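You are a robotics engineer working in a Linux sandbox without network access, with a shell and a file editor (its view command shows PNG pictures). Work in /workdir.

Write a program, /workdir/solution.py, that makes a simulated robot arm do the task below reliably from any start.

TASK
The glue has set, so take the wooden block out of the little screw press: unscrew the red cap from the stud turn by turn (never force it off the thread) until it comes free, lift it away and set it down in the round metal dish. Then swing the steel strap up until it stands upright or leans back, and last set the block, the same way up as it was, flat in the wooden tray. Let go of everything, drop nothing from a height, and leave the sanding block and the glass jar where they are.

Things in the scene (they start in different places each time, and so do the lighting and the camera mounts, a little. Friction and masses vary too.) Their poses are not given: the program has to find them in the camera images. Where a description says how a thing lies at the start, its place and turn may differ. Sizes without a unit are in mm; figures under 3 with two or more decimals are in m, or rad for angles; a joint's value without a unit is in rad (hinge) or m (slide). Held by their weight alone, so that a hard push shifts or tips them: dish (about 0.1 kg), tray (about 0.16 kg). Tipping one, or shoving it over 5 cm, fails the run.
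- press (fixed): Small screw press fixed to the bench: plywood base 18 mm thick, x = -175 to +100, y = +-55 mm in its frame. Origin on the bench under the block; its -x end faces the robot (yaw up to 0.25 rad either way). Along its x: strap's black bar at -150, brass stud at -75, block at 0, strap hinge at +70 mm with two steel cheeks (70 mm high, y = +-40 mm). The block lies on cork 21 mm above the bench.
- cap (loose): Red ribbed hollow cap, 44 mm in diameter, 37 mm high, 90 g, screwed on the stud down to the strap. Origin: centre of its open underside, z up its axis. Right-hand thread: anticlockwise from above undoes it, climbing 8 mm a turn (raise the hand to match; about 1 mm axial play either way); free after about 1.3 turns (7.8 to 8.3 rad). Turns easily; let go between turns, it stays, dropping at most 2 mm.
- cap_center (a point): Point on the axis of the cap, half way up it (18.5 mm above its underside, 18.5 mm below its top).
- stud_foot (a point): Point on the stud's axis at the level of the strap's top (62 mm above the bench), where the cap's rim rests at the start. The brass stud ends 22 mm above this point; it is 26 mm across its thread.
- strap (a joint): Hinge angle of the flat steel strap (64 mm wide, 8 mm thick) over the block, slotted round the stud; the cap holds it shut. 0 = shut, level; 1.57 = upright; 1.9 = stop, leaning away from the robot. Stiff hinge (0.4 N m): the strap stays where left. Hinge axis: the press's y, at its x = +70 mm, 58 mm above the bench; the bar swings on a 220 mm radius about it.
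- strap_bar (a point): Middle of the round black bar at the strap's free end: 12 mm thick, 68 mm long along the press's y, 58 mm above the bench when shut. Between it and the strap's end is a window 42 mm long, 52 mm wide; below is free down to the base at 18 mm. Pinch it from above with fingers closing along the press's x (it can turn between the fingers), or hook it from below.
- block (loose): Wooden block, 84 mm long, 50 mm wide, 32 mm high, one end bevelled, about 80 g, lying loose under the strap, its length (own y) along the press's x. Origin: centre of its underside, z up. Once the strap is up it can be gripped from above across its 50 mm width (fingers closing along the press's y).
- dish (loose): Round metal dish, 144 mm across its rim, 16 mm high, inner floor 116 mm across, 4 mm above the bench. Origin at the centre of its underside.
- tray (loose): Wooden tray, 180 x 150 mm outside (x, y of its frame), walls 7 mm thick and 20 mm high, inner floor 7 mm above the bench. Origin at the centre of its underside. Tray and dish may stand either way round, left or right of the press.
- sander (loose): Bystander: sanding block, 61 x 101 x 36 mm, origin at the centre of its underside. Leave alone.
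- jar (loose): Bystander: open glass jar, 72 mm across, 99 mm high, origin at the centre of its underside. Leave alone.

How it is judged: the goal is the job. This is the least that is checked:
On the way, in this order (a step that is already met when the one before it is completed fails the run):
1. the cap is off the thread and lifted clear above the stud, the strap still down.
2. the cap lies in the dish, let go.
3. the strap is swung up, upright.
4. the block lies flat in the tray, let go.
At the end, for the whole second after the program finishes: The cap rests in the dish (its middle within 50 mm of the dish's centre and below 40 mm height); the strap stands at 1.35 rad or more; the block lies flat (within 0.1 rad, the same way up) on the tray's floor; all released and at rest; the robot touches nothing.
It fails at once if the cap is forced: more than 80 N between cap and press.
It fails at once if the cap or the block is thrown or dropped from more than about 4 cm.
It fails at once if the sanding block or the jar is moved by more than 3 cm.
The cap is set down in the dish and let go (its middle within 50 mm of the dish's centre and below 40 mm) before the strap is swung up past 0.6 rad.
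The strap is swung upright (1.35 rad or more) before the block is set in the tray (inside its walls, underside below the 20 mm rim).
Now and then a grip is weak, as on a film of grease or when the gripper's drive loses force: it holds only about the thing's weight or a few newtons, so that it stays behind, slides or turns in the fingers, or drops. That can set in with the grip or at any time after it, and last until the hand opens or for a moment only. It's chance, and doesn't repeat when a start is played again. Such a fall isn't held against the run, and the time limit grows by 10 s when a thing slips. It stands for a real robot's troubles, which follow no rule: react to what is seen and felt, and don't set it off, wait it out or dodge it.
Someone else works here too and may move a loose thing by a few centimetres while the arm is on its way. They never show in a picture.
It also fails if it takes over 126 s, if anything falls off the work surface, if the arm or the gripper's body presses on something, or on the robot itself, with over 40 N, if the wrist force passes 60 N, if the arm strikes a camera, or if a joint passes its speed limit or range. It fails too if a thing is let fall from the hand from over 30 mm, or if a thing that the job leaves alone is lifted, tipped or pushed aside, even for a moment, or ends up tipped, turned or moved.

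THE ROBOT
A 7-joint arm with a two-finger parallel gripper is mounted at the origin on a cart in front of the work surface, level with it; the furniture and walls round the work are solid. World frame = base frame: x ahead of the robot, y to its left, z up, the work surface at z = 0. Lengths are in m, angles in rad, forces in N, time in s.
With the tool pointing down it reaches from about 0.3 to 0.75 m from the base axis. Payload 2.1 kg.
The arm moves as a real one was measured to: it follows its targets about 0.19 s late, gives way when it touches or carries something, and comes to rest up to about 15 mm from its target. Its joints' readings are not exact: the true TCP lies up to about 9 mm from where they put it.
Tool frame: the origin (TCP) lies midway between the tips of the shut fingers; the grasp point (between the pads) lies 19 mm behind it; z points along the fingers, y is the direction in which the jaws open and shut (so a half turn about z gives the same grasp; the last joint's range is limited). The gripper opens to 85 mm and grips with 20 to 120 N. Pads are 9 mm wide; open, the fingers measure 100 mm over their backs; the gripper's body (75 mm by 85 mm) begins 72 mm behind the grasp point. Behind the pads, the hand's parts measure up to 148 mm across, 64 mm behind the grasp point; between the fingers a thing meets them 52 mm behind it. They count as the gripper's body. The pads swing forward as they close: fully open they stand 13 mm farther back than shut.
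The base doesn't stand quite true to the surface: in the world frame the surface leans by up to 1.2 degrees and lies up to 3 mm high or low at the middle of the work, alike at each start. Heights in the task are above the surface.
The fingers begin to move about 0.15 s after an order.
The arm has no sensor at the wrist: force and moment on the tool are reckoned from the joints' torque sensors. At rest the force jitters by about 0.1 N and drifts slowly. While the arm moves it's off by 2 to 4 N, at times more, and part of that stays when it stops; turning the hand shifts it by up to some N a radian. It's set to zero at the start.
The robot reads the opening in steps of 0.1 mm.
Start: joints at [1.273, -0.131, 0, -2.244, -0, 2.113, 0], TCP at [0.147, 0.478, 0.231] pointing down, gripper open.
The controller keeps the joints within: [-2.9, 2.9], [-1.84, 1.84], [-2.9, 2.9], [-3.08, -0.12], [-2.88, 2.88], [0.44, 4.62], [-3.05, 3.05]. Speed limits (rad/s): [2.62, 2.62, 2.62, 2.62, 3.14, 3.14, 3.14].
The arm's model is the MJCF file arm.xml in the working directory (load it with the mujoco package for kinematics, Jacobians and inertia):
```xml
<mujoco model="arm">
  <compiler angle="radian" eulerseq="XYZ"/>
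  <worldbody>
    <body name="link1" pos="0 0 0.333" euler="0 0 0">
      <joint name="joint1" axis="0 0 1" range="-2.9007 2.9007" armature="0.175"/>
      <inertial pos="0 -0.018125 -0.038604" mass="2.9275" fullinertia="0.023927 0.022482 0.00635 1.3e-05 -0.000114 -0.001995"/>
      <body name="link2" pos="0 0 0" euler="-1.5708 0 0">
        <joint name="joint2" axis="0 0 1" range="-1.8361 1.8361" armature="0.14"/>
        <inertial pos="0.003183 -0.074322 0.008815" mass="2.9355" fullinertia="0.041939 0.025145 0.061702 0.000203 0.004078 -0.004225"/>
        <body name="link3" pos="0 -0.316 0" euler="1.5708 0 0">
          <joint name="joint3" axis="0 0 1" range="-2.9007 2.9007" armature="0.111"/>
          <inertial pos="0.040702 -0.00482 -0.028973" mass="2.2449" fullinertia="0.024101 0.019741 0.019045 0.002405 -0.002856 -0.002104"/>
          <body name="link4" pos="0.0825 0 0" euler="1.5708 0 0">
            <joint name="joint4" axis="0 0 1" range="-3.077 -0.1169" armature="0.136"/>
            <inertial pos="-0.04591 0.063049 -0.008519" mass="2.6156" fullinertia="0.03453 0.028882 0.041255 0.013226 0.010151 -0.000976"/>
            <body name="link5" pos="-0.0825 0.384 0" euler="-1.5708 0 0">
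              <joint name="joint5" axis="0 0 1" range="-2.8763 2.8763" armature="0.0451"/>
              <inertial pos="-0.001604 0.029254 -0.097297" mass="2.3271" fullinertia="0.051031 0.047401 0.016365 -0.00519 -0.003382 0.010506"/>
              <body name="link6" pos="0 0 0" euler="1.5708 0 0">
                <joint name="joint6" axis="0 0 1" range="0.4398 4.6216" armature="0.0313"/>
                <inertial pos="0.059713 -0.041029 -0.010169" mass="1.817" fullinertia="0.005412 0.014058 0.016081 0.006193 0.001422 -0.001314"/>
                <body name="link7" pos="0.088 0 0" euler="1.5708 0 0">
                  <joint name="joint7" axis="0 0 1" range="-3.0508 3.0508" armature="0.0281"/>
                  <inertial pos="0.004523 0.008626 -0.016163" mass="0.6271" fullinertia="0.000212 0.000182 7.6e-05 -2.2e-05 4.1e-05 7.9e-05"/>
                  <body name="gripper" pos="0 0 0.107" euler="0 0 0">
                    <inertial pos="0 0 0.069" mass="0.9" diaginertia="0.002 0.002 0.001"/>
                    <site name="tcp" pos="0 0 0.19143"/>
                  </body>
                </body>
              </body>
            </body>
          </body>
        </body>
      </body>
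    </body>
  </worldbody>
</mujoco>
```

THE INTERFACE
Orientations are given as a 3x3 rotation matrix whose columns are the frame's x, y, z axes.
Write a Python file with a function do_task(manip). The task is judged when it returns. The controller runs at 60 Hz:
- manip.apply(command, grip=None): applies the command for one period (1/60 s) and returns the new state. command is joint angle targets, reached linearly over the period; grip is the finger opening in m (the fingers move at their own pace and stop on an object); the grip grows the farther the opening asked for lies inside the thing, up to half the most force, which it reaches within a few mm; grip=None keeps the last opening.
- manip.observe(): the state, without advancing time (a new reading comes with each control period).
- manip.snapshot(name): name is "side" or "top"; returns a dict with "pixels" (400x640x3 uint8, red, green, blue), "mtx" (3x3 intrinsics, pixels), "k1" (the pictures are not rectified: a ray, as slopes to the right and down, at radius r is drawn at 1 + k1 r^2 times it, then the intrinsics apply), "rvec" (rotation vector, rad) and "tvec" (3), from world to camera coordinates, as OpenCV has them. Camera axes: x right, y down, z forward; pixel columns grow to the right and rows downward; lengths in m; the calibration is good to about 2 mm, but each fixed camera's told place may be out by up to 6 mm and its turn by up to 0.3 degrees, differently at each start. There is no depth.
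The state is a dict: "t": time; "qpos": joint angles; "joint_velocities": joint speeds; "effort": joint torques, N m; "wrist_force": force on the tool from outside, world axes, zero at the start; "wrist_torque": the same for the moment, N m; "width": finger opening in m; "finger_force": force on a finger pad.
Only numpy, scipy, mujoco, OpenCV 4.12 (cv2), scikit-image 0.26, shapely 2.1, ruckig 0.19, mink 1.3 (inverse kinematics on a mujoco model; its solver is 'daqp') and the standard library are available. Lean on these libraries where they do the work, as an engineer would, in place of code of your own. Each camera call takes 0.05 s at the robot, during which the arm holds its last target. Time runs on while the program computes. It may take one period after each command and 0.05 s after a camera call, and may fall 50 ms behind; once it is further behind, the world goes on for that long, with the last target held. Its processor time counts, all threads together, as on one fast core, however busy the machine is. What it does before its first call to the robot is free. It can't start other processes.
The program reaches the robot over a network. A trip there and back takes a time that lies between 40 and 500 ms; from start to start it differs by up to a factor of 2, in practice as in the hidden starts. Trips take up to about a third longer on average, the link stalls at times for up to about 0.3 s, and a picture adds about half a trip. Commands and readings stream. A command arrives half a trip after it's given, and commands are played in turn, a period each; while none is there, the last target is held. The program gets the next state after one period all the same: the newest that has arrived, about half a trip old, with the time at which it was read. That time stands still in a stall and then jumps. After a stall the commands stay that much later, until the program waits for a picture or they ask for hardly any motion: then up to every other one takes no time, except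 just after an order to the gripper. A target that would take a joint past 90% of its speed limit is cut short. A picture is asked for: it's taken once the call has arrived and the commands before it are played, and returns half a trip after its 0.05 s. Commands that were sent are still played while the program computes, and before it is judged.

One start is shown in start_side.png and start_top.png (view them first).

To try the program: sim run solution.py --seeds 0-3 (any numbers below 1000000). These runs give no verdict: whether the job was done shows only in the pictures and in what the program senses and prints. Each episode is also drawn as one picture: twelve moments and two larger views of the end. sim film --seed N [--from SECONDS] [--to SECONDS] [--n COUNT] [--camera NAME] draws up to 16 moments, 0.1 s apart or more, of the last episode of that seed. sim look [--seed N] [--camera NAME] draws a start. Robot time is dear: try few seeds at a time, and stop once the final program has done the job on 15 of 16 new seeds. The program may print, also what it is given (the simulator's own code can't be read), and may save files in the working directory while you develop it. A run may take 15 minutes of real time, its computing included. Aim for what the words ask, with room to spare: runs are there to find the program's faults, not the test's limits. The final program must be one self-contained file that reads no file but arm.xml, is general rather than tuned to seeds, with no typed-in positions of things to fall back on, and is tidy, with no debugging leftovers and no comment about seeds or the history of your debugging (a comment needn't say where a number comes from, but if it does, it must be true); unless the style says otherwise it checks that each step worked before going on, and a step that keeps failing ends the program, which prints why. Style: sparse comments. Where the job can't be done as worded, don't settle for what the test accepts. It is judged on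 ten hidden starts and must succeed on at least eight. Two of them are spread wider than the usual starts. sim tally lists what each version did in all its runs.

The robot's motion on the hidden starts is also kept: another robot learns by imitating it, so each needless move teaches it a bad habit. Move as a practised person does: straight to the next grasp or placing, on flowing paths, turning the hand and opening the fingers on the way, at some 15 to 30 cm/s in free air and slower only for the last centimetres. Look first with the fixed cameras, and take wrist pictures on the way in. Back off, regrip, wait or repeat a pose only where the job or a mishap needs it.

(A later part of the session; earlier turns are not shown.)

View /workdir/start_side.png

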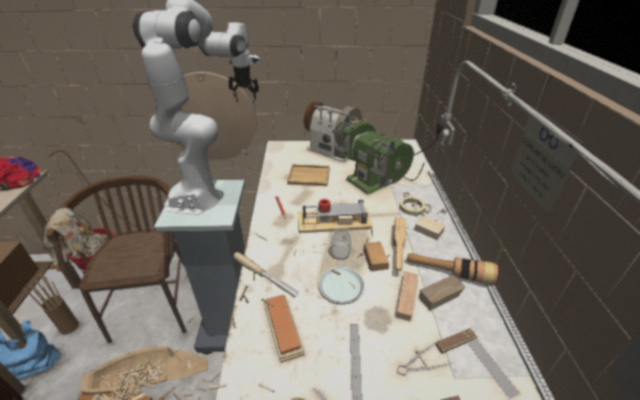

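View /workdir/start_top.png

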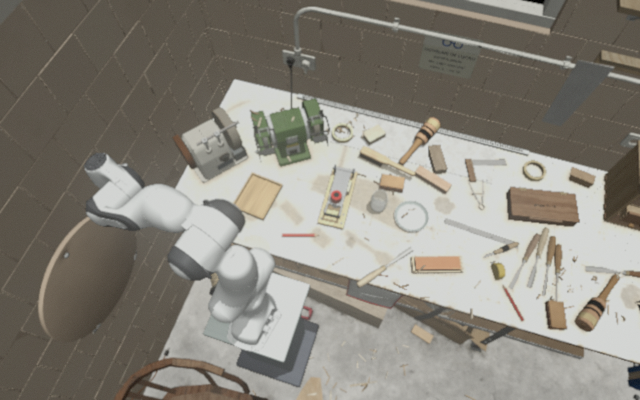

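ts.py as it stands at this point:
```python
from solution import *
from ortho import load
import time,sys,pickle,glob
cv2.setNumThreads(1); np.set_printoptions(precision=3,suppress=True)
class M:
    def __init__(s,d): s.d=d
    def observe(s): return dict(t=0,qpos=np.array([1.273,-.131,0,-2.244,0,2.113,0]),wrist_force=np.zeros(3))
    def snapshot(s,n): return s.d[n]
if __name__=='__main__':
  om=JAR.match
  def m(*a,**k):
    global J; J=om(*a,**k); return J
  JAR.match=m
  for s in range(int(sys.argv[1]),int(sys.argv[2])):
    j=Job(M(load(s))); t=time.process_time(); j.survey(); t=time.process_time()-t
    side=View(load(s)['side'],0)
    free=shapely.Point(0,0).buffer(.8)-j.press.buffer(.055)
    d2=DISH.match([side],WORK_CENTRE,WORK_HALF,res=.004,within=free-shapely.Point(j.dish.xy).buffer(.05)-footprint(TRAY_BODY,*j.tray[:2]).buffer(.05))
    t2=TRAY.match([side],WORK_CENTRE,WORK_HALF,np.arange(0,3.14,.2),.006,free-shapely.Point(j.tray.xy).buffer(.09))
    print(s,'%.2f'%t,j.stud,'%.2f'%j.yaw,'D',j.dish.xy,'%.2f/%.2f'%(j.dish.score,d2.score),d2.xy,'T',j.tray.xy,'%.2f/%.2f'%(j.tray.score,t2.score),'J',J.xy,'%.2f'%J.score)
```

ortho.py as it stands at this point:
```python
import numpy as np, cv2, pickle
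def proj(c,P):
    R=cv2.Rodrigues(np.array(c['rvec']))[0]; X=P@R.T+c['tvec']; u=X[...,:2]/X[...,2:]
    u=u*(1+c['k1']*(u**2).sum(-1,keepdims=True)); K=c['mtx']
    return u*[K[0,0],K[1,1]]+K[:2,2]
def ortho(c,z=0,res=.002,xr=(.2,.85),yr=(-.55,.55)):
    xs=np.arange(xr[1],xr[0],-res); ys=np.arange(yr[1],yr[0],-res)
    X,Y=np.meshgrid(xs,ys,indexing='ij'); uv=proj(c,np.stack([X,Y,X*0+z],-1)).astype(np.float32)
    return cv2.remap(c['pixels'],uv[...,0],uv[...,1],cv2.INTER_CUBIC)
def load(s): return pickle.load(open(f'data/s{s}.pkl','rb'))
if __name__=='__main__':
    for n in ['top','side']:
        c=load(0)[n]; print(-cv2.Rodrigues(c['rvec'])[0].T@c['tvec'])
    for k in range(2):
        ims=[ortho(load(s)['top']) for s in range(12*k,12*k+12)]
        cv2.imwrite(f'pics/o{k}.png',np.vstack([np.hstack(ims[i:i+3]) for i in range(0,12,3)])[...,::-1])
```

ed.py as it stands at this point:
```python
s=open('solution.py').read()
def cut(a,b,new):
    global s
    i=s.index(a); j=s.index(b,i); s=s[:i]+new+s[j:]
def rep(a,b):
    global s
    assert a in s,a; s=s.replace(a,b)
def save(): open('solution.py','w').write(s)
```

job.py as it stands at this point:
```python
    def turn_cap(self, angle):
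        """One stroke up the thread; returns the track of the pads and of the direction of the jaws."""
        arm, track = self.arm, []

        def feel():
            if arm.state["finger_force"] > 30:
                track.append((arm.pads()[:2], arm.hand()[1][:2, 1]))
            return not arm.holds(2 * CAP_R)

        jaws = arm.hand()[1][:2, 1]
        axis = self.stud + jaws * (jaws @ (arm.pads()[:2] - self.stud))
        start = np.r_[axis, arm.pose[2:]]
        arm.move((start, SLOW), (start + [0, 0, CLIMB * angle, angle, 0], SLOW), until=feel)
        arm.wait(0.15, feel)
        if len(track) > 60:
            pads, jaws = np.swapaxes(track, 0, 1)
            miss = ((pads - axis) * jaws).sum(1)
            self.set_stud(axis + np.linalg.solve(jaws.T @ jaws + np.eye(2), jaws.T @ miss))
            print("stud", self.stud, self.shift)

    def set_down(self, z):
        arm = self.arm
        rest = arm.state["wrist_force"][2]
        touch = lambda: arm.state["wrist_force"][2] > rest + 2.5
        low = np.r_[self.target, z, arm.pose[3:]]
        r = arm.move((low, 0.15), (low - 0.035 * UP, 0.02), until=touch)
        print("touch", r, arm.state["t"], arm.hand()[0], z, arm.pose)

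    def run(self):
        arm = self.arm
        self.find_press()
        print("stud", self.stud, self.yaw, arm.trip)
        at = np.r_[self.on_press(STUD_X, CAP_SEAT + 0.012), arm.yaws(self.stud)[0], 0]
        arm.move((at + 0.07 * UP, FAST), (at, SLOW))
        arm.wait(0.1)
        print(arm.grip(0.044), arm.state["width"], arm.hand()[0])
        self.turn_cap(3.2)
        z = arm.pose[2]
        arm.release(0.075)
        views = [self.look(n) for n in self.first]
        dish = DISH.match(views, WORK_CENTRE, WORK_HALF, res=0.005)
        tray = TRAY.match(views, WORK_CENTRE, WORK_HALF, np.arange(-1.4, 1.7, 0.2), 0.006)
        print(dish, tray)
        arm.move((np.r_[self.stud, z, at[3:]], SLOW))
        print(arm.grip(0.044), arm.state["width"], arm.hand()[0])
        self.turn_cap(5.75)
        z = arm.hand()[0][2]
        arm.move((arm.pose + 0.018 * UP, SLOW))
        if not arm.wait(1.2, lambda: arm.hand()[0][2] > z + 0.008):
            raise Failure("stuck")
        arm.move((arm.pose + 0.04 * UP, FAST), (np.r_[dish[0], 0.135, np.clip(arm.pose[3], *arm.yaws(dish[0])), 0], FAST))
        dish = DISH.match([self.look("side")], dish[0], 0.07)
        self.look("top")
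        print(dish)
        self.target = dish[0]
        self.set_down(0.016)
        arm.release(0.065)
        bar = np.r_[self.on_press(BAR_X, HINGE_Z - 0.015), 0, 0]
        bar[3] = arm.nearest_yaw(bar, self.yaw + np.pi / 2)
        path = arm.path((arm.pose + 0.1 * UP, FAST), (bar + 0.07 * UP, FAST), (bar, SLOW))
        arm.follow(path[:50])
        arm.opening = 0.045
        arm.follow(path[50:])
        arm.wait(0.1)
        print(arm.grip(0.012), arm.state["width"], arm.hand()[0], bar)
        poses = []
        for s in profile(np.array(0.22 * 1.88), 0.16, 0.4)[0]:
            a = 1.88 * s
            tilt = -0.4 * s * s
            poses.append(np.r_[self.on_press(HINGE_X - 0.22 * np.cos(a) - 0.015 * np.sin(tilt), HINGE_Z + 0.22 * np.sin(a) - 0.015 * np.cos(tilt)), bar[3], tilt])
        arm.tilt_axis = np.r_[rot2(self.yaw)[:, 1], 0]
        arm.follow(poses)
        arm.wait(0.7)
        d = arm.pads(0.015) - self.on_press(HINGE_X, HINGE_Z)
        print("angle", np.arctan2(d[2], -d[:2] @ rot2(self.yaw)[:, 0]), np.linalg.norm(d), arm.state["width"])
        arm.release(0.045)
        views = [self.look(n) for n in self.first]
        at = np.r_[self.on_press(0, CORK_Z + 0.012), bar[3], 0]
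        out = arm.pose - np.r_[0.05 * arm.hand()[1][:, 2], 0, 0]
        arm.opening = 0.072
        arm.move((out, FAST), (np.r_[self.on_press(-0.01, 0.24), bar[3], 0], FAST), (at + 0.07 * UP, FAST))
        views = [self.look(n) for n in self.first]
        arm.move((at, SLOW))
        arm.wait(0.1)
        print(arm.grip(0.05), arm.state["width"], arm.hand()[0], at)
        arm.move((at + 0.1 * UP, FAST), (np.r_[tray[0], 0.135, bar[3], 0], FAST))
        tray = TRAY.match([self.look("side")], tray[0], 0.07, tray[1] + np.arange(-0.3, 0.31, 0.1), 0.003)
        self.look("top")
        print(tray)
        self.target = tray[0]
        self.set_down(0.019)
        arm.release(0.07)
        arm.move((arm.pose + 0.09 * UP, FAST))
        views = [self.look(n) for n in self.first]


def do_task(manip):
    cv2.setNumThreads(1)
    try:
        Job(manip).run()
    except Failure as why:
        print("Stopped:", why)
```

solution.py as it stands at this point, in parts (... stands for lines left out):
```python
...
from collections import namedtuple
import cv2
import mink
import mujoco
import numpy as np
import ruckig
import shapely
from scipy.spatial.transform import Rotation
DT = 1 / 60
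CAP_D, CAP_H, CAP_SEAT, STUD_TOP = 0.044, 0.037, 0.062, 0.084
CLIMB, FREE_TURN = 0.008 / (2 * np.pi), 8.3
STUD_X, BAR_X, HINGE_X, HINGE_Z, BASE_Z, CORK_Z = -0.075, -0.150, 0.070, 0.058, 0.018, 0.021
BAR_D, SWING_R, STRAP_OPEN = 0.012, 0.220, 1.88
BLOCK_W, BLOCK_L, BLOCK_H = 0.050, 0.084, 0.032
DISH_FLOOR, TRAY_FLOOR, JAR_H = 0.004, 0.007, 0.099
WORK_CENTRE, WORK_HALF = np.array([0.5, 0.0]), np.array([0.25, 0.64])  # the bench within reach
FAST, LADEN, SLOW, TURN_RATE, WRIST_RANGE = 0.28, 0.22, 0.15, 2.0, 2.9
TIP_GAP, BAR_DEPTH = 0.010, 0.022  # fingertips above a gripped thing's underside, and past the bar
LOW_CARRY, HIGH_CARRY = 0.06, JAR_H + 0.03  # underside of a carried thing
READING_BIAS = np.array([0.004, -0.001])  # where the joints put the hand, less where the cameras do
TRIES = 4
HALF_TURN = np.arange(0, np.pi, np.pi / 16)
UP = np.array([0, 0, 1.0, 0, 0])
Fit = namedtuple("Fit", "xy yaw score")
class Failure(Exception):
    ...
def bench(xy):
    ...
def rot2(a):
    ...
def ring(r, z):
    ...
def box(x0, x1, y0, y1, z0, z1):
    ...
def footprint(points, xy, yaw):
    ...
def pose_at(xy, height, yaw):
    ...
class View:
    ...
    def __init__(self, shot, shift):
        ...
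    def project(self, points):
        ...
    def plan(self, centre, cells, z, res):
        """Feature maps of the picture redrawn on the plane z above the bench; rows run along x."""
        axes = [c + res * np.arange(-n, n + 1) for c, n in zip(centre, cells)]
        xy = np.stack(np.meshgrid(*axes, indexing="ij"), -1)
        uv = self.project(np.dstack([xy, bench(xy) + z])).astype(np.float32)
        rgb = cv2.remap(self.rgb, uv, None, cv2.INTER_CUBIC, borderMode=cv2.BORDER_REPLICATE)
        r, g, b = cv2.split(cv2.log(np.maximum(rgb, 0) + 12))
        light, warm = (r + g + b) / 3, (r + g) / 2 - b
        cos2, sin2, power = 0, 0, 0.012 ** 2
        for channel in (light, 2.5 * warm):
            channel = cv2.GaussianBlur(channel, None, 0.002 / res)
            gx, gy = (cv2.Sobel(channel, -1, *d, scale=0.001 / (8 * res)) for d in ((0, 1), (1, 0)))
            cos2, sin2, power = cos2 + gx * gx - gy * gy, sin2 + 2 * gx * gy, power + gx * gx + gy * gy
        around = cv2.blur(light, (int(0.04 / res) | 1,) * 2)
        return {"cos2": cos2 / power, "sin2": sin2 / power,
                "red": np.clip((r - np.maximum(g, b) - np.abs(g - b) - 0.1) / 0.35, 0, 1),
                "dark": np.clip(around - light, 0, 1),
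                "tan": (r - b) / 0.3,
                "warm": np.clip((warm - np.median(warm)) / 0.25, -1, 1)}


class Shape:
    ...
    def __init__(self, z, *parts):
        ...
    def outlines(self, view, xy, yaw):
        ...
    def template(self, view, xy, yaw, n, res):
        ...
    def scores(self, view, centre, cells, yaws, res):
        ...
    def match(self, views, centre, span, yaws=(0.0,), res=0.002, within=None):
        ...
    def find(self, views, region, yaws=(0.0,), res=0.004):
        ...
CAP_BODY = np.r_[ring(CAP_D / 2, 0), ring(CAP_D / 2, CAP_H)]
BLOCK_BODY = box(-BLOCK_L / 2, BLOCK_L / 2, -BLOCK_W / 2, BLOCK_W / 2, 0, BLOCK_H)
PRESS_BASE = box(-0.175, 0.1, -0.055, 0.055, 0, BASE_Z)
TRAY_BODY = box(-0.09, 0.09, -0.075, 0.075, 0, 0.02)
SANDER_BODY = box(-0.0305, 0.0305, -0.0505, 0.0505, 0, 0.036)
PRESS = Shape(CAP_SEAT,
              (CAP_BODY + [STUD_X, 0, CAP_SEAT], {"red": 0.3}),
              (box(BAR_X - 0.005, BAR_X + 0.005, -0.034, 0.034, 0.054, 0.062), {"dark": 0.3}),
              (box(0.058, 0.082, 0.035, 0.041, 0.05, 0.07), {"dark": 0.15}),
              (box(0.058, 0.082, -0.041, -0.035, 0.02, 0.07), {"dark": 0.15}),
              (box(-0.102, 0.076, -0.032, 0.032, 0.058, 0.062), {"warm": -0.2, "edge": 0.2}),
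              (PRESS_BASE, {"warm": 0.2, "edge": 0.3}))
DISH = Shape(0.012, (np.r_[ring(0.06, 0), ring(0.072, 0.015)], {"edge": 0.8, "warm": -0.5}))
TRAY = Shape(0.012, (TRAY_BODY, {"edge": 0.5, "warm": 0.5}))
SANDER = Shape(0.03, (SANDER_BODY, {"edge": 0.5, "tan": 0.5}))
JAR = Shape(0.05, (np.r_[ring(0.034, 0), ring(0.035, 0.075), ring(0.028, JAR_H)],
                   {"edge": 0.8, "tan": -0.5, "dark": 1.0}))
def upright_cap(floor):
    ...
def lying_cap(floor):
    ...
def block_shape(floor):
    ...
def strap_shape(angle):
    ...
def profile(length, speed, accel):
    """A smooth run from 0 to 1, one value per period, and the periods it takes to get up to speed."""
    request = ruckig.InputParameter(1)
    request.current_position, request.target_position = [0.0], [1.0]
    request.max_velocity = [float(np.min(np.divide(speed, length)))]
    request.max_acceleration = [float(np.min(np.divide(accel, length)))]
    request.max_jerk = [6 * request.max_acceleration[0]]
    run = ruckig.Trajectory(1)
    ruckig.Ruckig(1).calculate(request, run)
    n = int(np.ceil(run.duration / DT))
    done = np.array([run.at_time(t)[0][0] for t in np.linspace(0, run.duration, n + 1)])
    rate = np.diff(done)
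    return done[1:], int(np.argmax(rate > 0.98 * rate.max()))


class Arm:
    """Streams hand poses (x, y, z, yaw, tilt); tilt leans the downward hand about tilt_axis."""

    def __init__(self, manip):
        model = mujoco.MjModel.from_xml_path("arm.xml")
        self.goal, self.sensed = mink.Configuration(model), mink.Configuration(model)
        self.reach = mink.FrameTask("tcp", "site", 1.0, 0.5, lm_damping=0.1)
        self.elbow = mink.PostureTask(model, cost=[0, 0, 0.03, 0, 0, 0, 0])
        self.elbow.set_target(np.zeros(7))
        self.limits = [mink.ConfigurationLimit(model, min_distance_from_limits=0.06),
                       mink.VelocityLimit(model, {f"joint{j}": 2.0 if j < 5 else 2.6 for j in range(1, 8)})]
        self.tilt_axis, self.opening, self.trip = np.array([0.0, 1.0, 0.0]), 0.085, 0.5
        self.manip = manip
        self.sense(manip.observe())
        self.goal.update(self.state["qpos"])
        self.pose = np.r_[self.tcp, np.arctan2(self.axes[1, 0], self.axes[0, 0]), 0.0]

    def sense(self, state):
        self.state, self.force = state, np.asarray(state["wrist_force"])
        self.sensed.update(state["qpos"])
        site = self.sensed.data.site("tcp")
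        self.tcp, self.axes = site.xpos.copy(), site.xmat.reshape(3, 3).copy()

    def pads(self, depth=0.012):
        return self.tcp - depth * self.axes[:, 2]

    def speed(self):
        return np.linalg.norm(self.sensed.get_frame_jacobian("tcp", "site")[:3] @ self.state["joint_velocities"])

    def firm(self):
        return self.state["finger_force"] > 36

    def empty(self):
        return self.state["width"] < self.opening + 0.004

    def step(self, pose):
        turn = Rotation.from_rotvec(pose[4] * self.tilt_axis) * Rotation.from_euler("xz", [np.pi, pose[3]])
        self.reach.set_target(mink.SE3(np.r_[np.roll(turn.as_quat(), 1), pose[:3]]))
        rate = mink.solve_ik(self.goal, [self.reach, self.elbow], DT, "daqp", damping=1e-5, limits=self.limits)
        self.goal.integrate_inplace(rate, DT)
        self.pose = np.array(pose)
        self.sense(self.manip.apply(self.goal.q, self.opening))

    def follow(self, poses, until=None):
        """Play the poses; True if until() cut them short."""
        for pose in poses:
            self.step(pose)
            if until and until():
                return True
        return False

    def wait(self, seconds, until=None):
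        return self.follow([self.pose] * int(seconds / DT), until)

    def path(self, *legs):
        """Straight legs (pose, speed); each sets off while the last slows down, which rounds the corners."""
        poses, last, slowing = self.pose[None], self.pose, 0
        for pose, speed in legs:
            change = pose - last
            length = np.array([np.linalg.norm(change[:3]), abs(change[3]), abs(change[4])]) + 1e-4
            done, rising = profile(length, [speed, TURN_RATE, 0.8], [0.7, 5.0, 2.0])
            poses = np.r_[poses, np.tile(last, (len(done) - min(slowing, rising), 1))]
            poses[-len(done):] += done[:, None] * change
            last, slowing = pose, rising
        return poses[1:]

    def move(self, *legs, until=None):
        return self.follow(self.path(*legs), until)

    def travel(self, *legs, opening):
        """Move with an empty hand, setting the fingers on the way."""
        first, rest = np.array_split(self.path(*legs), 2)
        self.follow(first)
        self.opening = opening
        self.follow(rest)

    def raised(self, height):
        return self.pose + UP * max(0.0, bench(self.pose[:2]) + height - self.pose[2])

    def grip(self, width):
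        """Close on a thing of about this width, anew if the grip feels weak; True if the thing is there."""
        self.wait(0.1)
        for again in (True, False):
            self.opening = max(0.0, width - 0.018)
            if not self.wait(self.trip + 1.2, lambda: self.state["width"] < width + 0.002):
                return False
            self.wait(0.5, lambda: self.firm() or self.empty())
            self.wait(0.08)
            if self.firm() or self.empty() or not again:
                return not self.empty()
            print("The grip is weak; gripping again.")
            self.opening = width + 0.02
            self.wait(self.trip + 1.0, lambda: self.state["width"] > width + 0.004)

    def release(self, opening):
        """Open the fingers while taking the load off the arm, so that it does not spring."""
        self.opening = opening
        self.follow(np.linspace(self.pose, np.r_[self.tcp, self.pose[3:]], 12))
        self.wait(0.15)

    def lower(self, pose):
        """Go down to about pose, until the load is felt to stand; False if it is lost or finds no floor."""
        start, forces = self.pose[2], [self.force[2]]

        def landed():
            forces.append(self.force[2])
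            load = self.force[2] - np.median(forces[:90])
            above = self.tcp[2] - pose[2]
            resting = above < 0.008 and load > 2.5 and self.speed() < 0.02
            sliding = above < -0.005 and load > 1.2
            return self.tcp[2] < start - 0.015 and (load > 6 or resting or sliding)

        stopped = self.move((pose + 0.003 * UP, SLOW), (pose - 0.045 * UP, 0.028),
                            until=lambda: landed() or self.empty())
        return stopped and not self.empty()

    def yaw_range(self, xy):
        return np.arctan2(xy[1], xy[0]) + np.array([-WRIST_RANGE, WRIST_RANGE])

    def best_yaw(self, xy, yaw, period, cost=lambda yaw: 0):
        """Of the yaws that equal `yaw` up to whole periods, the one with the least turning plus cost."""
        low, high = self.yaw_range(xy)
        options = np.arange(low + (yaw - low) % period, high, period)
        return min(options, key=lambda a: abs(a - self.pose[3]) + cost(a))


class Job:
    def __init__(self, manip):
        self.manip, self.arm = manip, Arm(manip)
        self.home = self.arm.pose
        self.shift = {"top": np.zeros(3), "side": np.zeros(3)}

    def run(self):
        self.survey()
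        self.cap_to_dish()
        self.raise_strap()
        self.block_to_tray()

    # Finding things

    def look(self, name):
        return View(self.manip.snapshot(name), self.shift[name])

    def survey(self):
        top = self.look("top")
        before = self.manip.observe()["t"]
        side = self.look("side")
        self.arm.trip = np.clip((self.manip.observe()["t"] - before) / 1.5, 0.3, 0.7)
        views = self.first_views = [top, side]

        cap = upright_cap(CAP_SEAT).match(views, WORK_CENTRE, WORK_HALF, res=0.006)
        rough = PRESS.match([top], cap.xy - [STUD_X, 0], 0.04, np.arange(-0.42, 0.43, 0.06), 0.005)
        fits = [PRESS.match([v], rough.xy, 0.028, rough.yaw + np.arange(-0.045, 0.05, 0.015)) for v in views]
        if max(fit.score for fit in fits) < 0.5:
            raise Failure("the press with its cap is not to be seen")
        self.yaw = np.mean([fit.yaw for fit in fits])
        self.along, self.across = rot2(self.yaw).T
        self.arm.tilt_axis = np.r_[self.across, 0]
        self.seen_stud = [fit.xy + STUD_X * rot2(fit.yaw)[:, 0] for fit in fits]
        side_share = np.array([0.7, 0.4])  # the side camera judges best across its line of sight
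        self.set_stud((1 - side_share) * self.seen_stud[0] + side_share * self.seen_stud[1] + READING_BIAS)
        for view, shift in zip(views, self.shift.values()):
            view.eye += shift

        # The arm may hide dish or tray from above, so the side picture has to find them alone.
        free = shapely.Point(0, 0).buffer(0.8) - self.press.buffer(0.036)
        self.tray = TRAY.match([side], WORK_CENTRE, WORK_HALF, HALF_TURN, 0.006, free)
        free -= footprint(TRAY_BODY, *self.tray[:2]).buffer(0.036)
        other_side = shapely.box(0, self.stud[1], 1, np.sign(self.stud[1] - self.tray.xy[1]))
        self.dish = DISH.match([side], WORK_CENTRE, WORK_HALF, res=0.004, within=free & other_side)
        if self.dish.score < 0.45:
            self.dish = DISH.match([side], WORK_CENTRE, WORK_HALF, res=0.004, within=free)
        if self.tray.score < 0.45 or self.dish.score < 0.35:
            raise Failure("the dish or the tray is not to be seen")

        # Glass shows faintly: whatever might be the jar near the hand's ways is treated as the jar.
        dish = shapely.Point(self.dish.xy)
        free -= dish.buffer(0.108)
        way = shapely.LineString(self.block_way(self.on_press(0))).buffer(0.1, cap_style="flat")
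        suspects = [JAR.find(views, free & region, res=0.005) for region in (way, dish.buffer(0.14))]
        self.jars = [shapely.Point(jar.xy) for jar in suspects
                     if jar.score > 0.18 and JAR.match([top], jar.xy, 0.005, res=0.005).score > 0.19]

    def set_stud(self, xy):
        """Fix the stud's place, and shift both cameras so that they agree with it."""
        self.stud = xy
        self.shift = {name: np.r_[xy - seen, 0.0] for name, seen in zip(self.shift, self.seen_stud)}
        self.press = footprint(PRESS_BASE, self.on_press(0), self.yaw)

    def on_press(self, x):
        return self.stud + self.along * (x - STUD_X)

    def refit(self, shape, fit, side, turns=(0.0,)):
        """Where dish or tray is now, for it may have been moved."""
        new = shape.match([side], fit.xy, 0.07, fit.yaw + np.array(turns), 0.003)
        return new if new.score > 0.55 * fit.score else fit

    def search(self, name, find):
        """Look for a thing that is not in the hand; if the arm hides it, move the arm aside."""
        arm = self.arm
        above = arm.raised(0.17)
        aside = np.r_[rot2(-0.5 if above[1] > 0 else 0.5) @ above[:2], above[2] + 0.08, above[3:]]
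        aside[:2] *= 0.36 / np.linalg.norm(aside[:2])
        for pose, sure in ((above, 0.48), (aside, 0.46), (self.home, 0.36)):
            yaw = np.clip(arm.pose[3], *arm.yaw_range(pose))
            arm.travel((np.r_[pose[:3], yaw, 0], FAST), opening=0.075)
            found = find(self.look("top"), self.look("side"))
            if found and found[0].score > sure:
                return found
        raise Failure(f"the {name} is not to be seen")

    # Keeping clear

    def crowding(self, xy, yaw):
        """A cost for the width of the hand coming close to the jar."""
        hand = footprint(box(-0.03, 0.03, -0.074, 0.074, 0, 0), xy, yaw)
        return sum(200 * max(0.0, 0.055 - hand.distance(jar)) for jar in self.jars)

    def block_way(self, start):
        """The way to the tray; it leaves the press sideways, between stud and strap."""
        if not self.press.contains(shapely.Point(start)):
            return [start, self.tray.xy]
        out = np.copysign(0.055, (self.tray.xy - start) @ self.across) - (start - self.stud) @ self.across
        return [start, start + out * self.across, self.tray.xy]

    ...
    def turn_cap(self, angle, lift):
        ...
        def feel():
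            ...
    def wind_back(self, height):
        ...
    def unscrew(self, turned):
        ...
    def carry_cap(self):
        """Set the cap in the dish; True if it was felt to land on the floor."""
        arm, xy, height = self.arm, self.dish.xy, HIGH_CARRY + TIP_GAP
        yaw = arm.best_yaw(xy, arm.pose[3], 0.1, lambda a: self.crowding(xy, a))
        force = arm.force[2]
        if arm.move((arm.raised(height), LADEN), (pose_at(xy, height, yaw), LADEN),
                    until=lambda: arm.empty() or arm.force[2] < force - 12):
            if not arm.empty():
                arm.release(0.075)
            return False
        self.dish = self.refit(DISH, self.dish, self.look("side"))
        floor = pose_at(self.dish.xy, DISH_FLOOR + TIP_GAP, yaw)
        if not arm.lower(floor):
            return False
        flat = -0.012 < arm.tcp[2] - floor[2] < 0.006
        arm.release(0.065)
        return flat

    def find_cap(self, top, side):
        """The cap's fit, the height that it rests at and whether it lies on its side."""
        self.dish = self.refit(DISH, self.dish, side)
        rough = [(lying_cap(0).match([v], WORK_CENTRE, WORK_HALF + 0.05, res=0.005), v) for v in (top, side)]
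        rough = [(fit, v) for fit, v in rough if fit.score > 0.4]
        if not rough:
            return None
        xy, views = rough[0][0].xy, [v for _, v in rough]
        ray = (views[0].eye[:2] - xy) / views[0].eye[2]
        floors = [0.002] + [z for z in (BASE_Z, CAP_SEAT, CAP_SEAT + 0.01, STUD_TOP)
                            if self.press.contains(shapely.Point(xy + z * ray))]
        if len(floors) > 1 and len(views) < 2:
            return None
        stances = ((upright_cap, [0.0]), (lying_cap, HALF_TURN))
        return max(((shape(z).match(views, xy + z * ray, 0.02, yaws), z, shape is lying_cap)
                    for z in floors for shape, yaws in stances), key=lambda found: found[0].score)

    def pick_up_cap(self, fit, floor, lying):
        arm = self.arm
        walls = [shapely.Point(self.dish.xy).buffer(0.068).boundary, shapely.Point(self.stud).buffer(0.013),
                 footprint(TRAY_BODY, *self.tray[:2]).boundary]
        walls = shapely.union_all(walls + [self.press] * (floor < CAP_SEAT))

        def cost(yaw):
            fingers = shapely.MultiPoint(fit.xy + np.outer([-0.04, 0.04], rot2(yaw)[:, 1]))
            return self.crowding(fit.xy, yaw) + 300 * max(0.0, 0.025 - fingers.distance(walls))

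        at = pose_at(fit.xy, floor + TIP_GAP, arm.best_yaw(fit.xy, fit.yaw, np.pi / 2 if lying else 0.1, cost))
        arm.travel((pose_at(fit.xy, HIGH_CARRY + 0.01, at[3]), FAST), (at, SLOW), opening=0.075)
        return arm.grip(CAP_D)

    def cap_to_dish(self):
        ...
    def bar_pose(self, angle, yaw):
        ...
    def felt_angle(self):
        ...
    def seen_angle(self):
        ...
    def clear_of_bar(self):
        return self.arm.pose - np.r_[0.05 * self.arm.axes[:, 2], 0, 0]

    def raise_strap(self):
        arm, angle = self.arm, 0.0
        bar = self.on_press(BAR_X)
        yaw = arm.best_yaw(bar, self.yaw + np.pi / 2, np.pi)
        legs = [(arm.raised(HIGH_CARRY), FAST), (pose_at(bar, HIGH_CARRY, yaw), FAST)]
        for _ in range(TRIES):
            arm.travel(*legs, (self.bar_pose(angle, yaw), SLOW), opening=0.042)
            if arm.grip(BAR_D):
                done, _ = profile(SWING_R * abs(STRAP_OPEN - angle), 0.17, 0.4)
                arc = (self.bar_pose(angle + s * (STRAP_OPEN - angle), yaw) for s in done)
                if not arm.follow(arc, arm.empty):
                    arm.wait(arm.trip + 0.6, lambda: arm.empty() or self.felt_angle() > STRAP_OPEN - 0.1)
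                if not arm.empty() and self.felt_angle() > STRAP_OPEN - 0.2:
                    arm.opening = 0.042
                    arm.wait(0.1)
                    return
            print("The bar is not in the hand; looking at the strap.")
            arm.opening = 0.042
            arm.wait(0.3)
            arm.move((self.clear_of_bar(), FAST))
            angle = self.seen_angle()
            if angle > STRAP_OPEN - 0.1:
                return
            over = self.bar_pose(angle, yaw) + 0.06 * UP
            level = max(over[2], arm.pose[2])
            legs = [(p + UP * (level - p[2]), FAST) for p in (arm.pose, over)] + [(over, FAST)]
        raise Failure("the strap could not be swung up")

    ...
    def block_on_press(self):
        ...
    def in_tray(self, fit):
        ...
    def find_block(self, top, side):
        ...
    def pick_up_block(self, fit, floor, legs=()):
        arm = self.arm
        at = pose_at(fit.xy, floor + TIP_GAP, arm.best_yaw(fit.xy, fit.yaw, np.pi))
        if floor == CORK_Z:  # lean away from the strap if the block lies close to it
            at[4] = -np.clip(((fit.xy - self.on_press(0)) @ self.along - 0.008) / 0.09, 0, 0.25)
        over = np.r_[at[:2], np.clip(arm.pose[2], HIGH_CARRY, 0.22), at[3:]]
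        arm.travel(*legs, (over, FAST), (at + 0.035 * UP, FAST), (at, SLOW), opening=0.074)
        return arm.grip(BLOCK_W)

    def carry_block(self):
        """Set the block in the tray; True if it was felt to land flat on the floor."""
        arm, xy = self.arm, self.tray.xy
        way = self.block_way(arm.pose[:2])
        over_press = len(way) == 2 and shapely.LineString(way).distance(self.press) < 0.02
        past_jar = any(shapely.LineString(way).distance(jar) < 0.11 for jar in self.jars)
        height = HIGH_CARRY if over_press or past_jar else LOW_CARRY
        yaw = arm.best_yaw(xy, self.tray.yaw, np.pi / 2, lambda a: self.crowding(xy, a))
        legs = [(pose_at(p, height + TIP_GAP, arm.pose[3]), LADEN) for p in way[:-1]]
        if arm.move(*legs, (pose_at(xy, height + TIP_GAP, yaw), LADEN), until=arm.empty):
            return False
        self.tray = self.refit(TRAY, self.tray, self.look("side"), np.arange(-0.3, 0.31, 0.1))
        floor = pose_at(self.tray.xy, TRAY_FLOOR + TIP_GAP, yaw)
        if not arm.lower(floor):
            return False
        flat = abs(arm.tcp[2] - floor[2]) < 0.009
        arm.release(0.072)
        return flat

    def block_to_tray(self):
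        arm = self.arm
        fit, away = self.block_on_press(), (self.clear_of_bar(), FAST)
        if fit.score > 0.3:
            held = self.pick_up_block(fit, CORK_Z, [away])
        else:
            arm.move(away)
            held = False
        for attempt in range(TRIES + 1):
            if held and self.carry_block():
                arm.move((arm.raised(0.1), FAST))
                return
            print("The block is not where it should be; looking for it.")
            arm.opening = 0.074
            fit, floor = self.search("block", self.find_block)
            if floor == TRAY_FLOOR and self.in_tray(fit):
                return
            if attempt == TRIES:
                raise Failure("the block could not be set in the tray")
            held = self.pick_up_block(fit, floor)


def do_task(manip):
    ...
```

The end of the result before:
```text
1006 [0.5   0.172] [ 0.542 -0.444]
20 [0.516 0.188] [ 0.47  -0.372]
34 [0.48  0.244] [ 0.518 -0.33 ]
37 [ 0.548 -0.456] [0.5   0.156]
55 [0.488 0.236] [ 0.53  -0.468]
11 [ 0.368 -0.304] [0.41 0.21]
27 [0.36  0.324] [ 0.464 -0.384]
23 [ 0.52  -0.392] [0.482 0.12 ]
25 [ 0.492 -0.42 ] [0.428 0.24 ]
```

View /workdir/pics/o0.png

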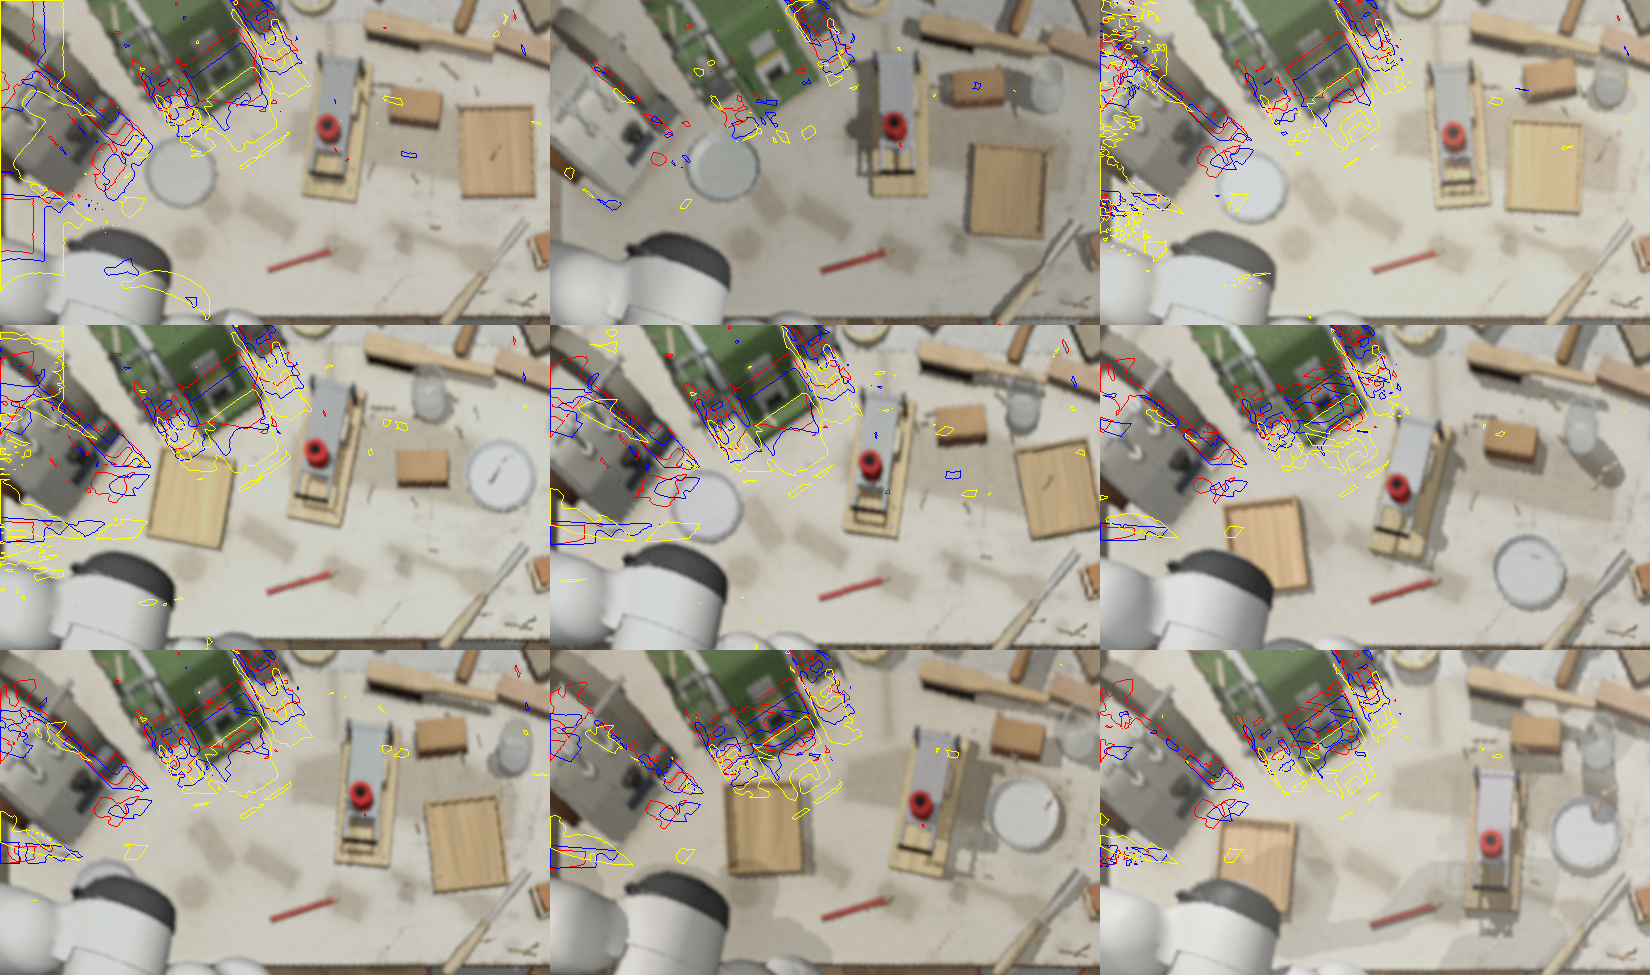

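```bash
cd /workdir; cat > tc2.py <<'E'
from ts import *
from ortho import ortho,proj
r=[]
for n in ['top','side']:
    c=load(8)[n]; u=proj(c,np.array([.6,.25,.1])).astype(int)
    im=cv2.resize(c['pixels'][u[1]-50:u[1]+50,u[0]-75:u[0]+75],None,fx=5.5,fy=5.5,interpolation=cv2.INTER_LANCZOS4); r.append((255*(im/255)**.8).astype(np.uint8))
ims=[]
for s in [1006,20,34,37,10,15]:
    d=load(s); j=Job(M(d)); j.survey()
    im=ortho(d['top']); xs=np.arange(.85,.2,-.006); ys=np.arange(.55,-.55,-.006); xy=np.stack(np.meshgrid(xs,ys,indexing='ij'),-1)
    def lum(v,z):
        uv=v.project(np.dstack([xy,bench(xy)+z])).astype(np.float32); return np.log(cv2.remap(v.rgb,uv,None,cv2.INTER_LINEAR)+12).mean(-1)
    for z,col in ((.09,(255,0,0)),(.12,(0,0,255)),(.15,(255,255,0))):
        m=np.all([lum(v,z)<np.percentile(lum(v,0),60)-.45 for v in j.first_views],0).astype(np.uint8)
        m=cv2.morphologyEx(m,cv2.MORPH_OPEN,np.ones((3,3)))
        cv2.drawContours(im,[c*3 for c in cv2.findContours(m,cv2.RETR_EXTERNAL,1)[0]],-1,col,1)
    ims.append(im)
cv2.imwrite('pics/o0.png',np.vstack([np.hstack(r)]+[np.hstack(ims[i:i+3]) for i in range(0,6,3)])[...,::-1])
E
python3 tc2.py
```

View /workdir/pics/o0.png

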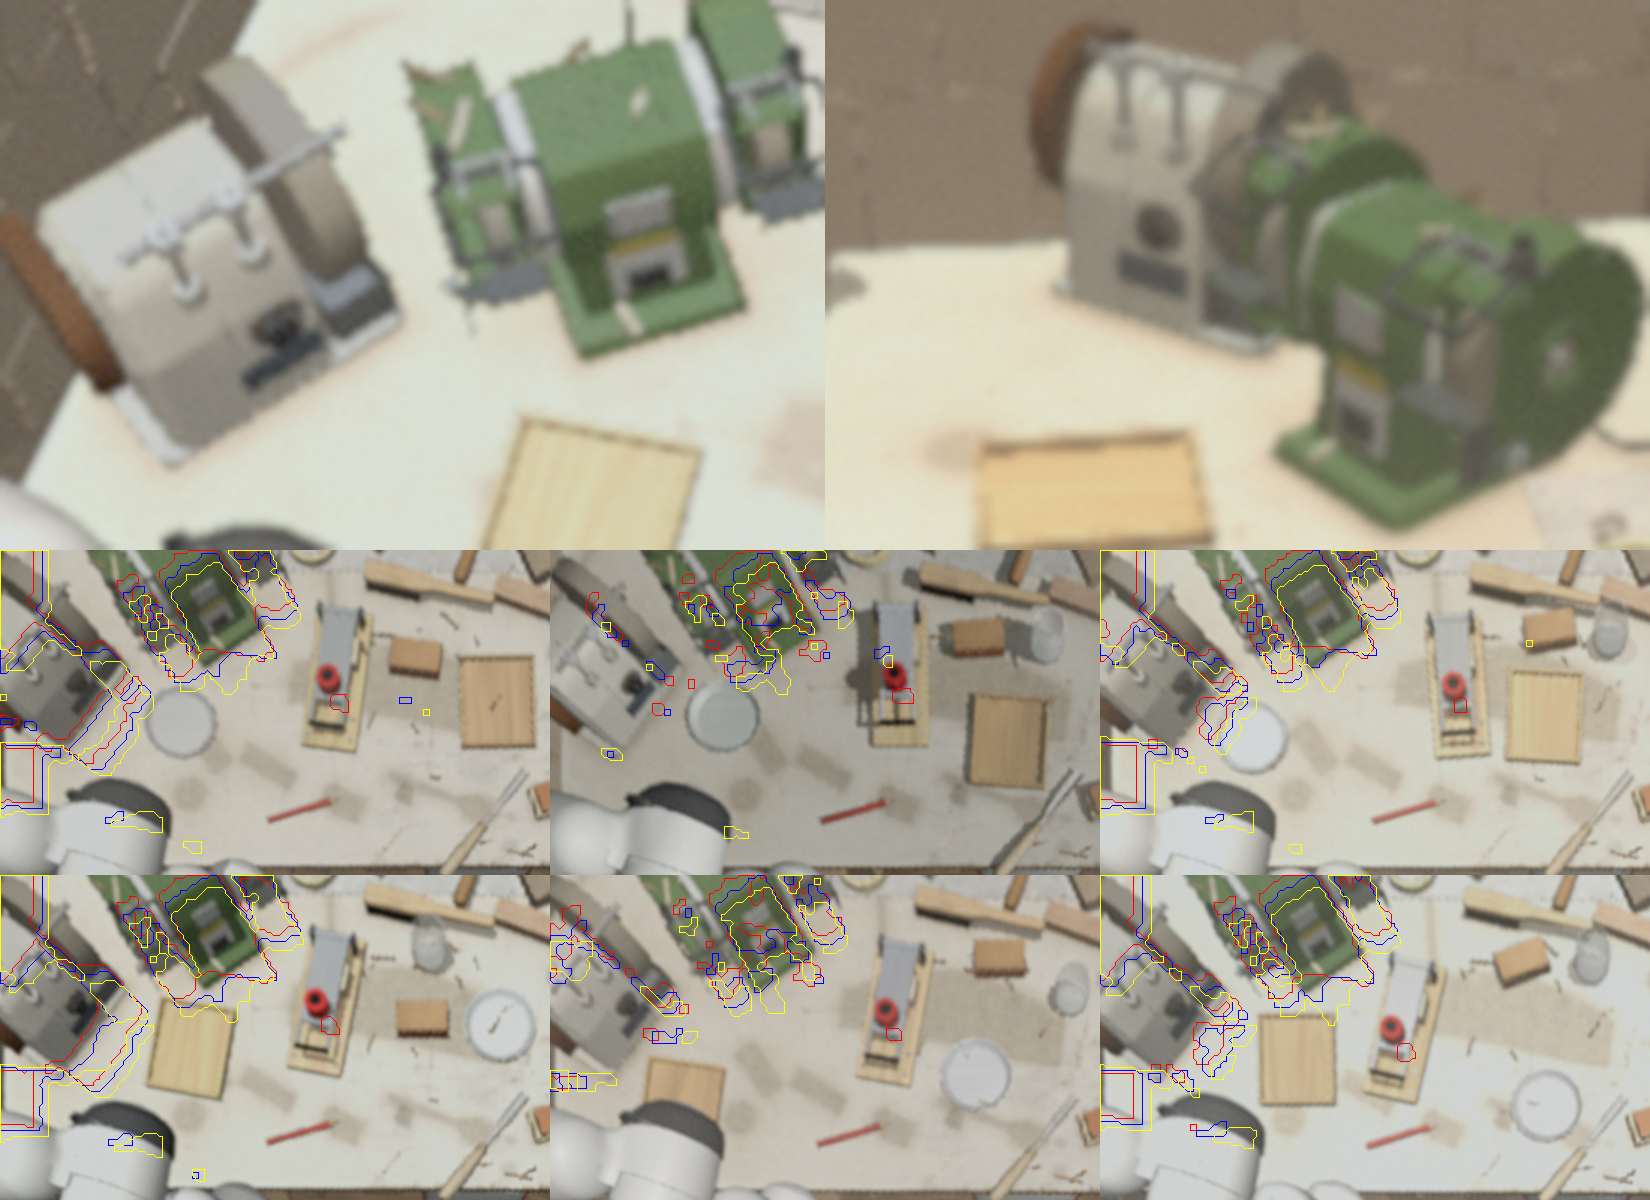

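```bash
cd /workdir; python3 - <<'E'
from ed import *
rep('"tan": (r - b) / 0.3,','"dim": np.percentile(light, 60) - light,\n                "tan": (r - b) / 0.3,')
rep('''res=0.005).score > 0.19]
''','''res=0.005).score > 0.19]

        # Machines overhang the bench: their parts are dim in both pictures at the height of the hand's widest part.
        res, cells = 0.006, np.array([50, 110])
        solid = np.all([v.plan(WORK_CENTRE, cells, 0.095, res)["dim"] > 0.45 for v in views], 0)
        solid = cv2.morphologyEx(solid.astype(np.uint8), cv2.MORPH_OPEN, np.ones((3, 3)))
        parts = WORK_CENTRE + res * (np.argwhere(solid) - cells)
        parts = parts[~shapely.contains_xy(self.press.buffer(0.02), *parts.T)]
        self.obstacles = np.vstack([parts] + [ring(0.036, 0)[:, :2] + jar.coords for jar in self.jars])
''')
cut("    def crowding","    def block_way",'''    def crowding(self, xy, yaws):
        """For each yaw, by how much the hand over xy falls short of 25 mm clearance from tall things."""
        near = (self.obstacles - xy) @ [1, 1j]
        local = near[np.abs(near) < 0.13] * np.exp(-1j * np.reshape(yaws, (-1, 1)))
        knuckles = np.abs(local - 1j * np.clip(local.imag, -0.037, 0.037)) - 0.04
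        camera = np.abs(local - 0.03) - 0.04
        return np.max(0.025 - np.minimum(knuckles, camera), axis=1, initial=0)

    def roomiest(self, centre, offsets, yaw, period):
        """The place near centre and the yaw that keep the hand clear with the least turning."""
        options = []
        for offset in [np.zeros(2), *offsets]:
            xy = centre + offset
            yaws = self.arm.yaws_like(xy, yaw, period)
            cost = np.abs(yaws - self.arm.pose[3]) + 150 * self.crowding(xy, yaws) + 20 * np.linalg.norm(offset)
            options.append((cost.min(), xy, yaws[cost.argmin()]))
        return min(options, key=lambda option: option[0])[1:]

    def dish_spot(self):
        return self.roomiest(self.dish.xy, ring(0.012, 0)[::4, :2], self.arm.pose[3], 0.1)

    def tray_spot(self):
        offsets = np.outer([-0.018, 0.018], rot2(self.tray.yaw)[:, 0])
        return self.roomiest(self.tray.xy, offsets, self.tray.yaw, np.pi / 2)

    def set_down(self, xy, yaw, floor, opening):
        """Lower the load and let go; returns how far above the floor it came to stand, nan if it was lost."""
        arm, height = self.arm, self.arm.pose[2]
        for back in (0.0, 0.012):
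            at = pose_at(xy - [back, 0], floor + TIP_GAP, yaw)
            if not arm.lower(at, height, SLOW / 2 if self.crowding(xy, yaw)[0] > 0.01 else SLOW):
                return np.nan
            above = arm.tcp[2] - at[2]
            if above < 0.028:
                arm.release(opening)
                return above
            print("The way down is blocked; trying nearer.")
            arm.move((arm.pose + UP * (height - arm.pose[2]), LADEN))
            arm.wait(arm.trip + 0.2)
        raise Failure("the way down stays blocked")

''')
rep("    # Keeping clear","    # Keeping clear and setting down")
rep('''    def lower(self, pose):
        """Go down to about pose, until''','''    def lower(self, pose, speed):
        """Go down to about pose, until''')
rep("arm.lower(at, height, SLOW","arm.lower(at, SLOW")
rep("        stopped = self.move((pose + 0.003 * UP, SLOW), (pose - 0.045 * UP, 0.028),","        over = np.r_[pose[:2], start - 0.01, pose[3:]]\n        stopped = self.move((over, SLOW), (pose + 0.003 * UP, speed), (pose - 0.045 * UP, 0.028),")
cut("    def best_yaw","\n\nclass Job",'''    def yaws_like(self, xy, yaw, period):
        """The yaws within the wrist's range that equal this one up to whole periods."""
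        low, high = self.yaw_range(xy)
        return np.arange(low + (yaw - low) % period, high, period)

    def nearest_yaw(self, xy, yaw):
        return min(self.yaws_like(xy, yaw, np.pi), key=lambda a: abs(a - self.pose[3]))
''')
cut("        arm, xy, height = self.arm, self.dish.xy","        force = arm","        arm, height = self.arm, HIGH_CARRY + TIP_GAP\n        xy, yaw = self.dish_spot()\n")
cut("        floor = pose_at(self.dish.xy","\n    def find_cap","        return -0.012 < self.set_down(*self.dish_spot(), DISH_FLOOR, 0.065) < 0.006\n")
cut("\n        def cost(yaw):","        arm.travel((pose_at(fit.xy, HIGH",'''        yaws = arm.yaws_like(fit.xy, fit.yaw, np.pi / 2 if lying else 0.1)
        room = walls.distance([shapely.MultiPoint(fit.xy + np.outer([-0.04, 0.04], rot2(a)[:, 1])) for a in yaws])
        cost = np.abs(yaws - arm.pose[3]) + 150 * self.crowding(fit.xy, yaws) + 300 * np.maximum(0, 0.025 - room)
        at = pose_at(fit.xy, floor + TIP_GAP, yaws[cost.argmin()])
''')
rep("arm.best_yaw(bar, self.yaw + np.pi / 2, np.pi)","arm.nearest_yaw(bar, self.yaw + np.pi / 2)")
rep("arm.best_yaw(fit.xy, fit.yaw, np.pi)","arm.nearest_yaw(fit.xy, fit.yaw)")
rep("        arm, xy = self.arm, self.tray.xy\n        way = self.block_way(arm.pose[:2])","        arm, way = self.arm, self.block_way(self.arm.pose[:2])")
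rep("        yaw = arm.best_yaw(xy, self.tray.yaw, np.pi / 2, lambda a: self.crowding(xy, a))","        xy, yaw = self.tray_spot()")
cut("        floor = pose_at(self.tray.xy","\n    def block_to_tray","        return abs(self.set_down(*self.tray_spot(), TRAY_FLOOR, 0.072)) < 0.009\n")
rep("0.05 * self.arm.axes[:, 2]","0.055 * self.arm.axes[:, 2]")
cut("        fit, away = self.block_on_press()","            held = False",'''        fit, clear = self.block_on_press(), self.clear_of_bar()
        past = clear - np.r_[0.085 * self.along, 0, 0, 0]  # stay level until the far finger has passed the bar
        away = [(clear, FAST), (past, FAST)]
        if fit.score > 0.3:
            held = self.pick_up_block(fit, CORK_Z, away)
        else:
            arm.move(*away)
''')
save()
E
cat > tp.py <<'E'
from ts import *
for s in [1006,*range(64)]:
    j=Job(M(load(s))); j.survey(); a=j.arm; a.pose=pose_at(j.stud,.1,a.yaw_range(j.stud)[1]-.04); y0=a.pose[3]
    t=time.process_time(); xy,y=j.dish_spot(); t=time.process_time()-t; c=j.crowding(xy,y)[0]
    a.pose[3]=y1=j.yaw+np.pi/2; xy2,y2=j.tray_spot(); c2=j.crowding(xy2,y2)[0]
    if abs(y-y0)>.45 or c or (xy!=j.dish.xy).any(): print(s,'dish',j.dish.xy,xy-j.dish.xy,'%.2f %.2f %.3f'%(y,y-y0,c),'%.3f'%t)
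    if abs(y2-y1)>.6 or c2 or (xy2!=j.tray.xy).any(): print(s,'    tray',j.tray.xy,xy2-j.tray.xy,'%.2f %.2f %.3f'%(y2,y2-y1,c2))
E
python3 tp.py
```

```text
2 dish [ 0.468 -0.28 ] [0. 0.] 2.26 -0.40 0.001 0.023
3 dish [0.44  0.224] [-0.012  0.   ] 2.50 0.00 0.000 0.006
4 dish [0.42  0.184] [0.012 0.   ] 2.70 0.00 0.001 0.012
4     tray [ 0.452 -0.282] [ 0.018 -0.004] 1.37 0.01 0.005
7 dish [ 0.512 -0.456] [0. 0.] 2.10 -0.50 0.000 0.013
8 dish [ 0.564 -0.416] [ 0.    -0.012] 2.22 -0.20 0.000 0.030
11 dish [ 0.368 -0.304] [0. 0.] 2.13 -0.60 0.000 0.001
15 dish [ 0.392 -0.352] [0. 0.] 2.14 -0.60 0.000 0.013
16 dish [ 0.384 -0.324] [0. 0.] 2.13 -0.50 0.000 0.059
18 dish [ 0.436 -0.372] [0. 0.] 2.13 -0.50 0.000 0.007
28 dish [ 0.376 -0.312] [0. 0.] 2.17 -0.50 0.000 0.024
29 dish [ 0.476 -0.416] [0. 0.] 2.13 -0.50 0.000 0.001
29     tray [0.44  0.204] [-0.018  0.004] 1.37 -0.08 0.000
32     tray [ 0.47  -0.396] [-0.018  0.004] 1.37 -0.11 0.000
34 dish [0.48  0.244] [-0.008 -0.008] 1.76 -0.80 0.012 0.040
37 dish [ 0.548 -0.456] [0. 0.] 2.17 -0.50 0.000 0.011
42 dish [ 0.496 -0.384] [0. 0.] 2.20 -0.20 0.001 0.002
45 dish [ 0.52  -0.468] [0.008 0.008] 2.18 -0.40 0.000 0.001
46 dish [ 0.548 -0.436] [-0.012  0.   ] 2.14 -0.20 0.000 0.066
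51     tray [ 0.488 -0.408] [0.018 0.004] 1.77 0.34 0.009
55 dish [0.488 0.236] [-0.008 -0.008] 1.96 -0.70 0.013 0.004
57 dish [ 0.52  -0.504] [0.008 0.008] 2.09 -0.60 0.000 0.089
58 dish [ 0.432 -0.34 ] [0. 0.] 2.17 -0.50 0.000 0.001
59     tray [ 0.44  -0.342] [-0.018  0.   ] 1.57 0.07 0.000
60     tray [ 0.47  -0.402] [0.018 0.   ] 1.57 -0.24 0.004
```

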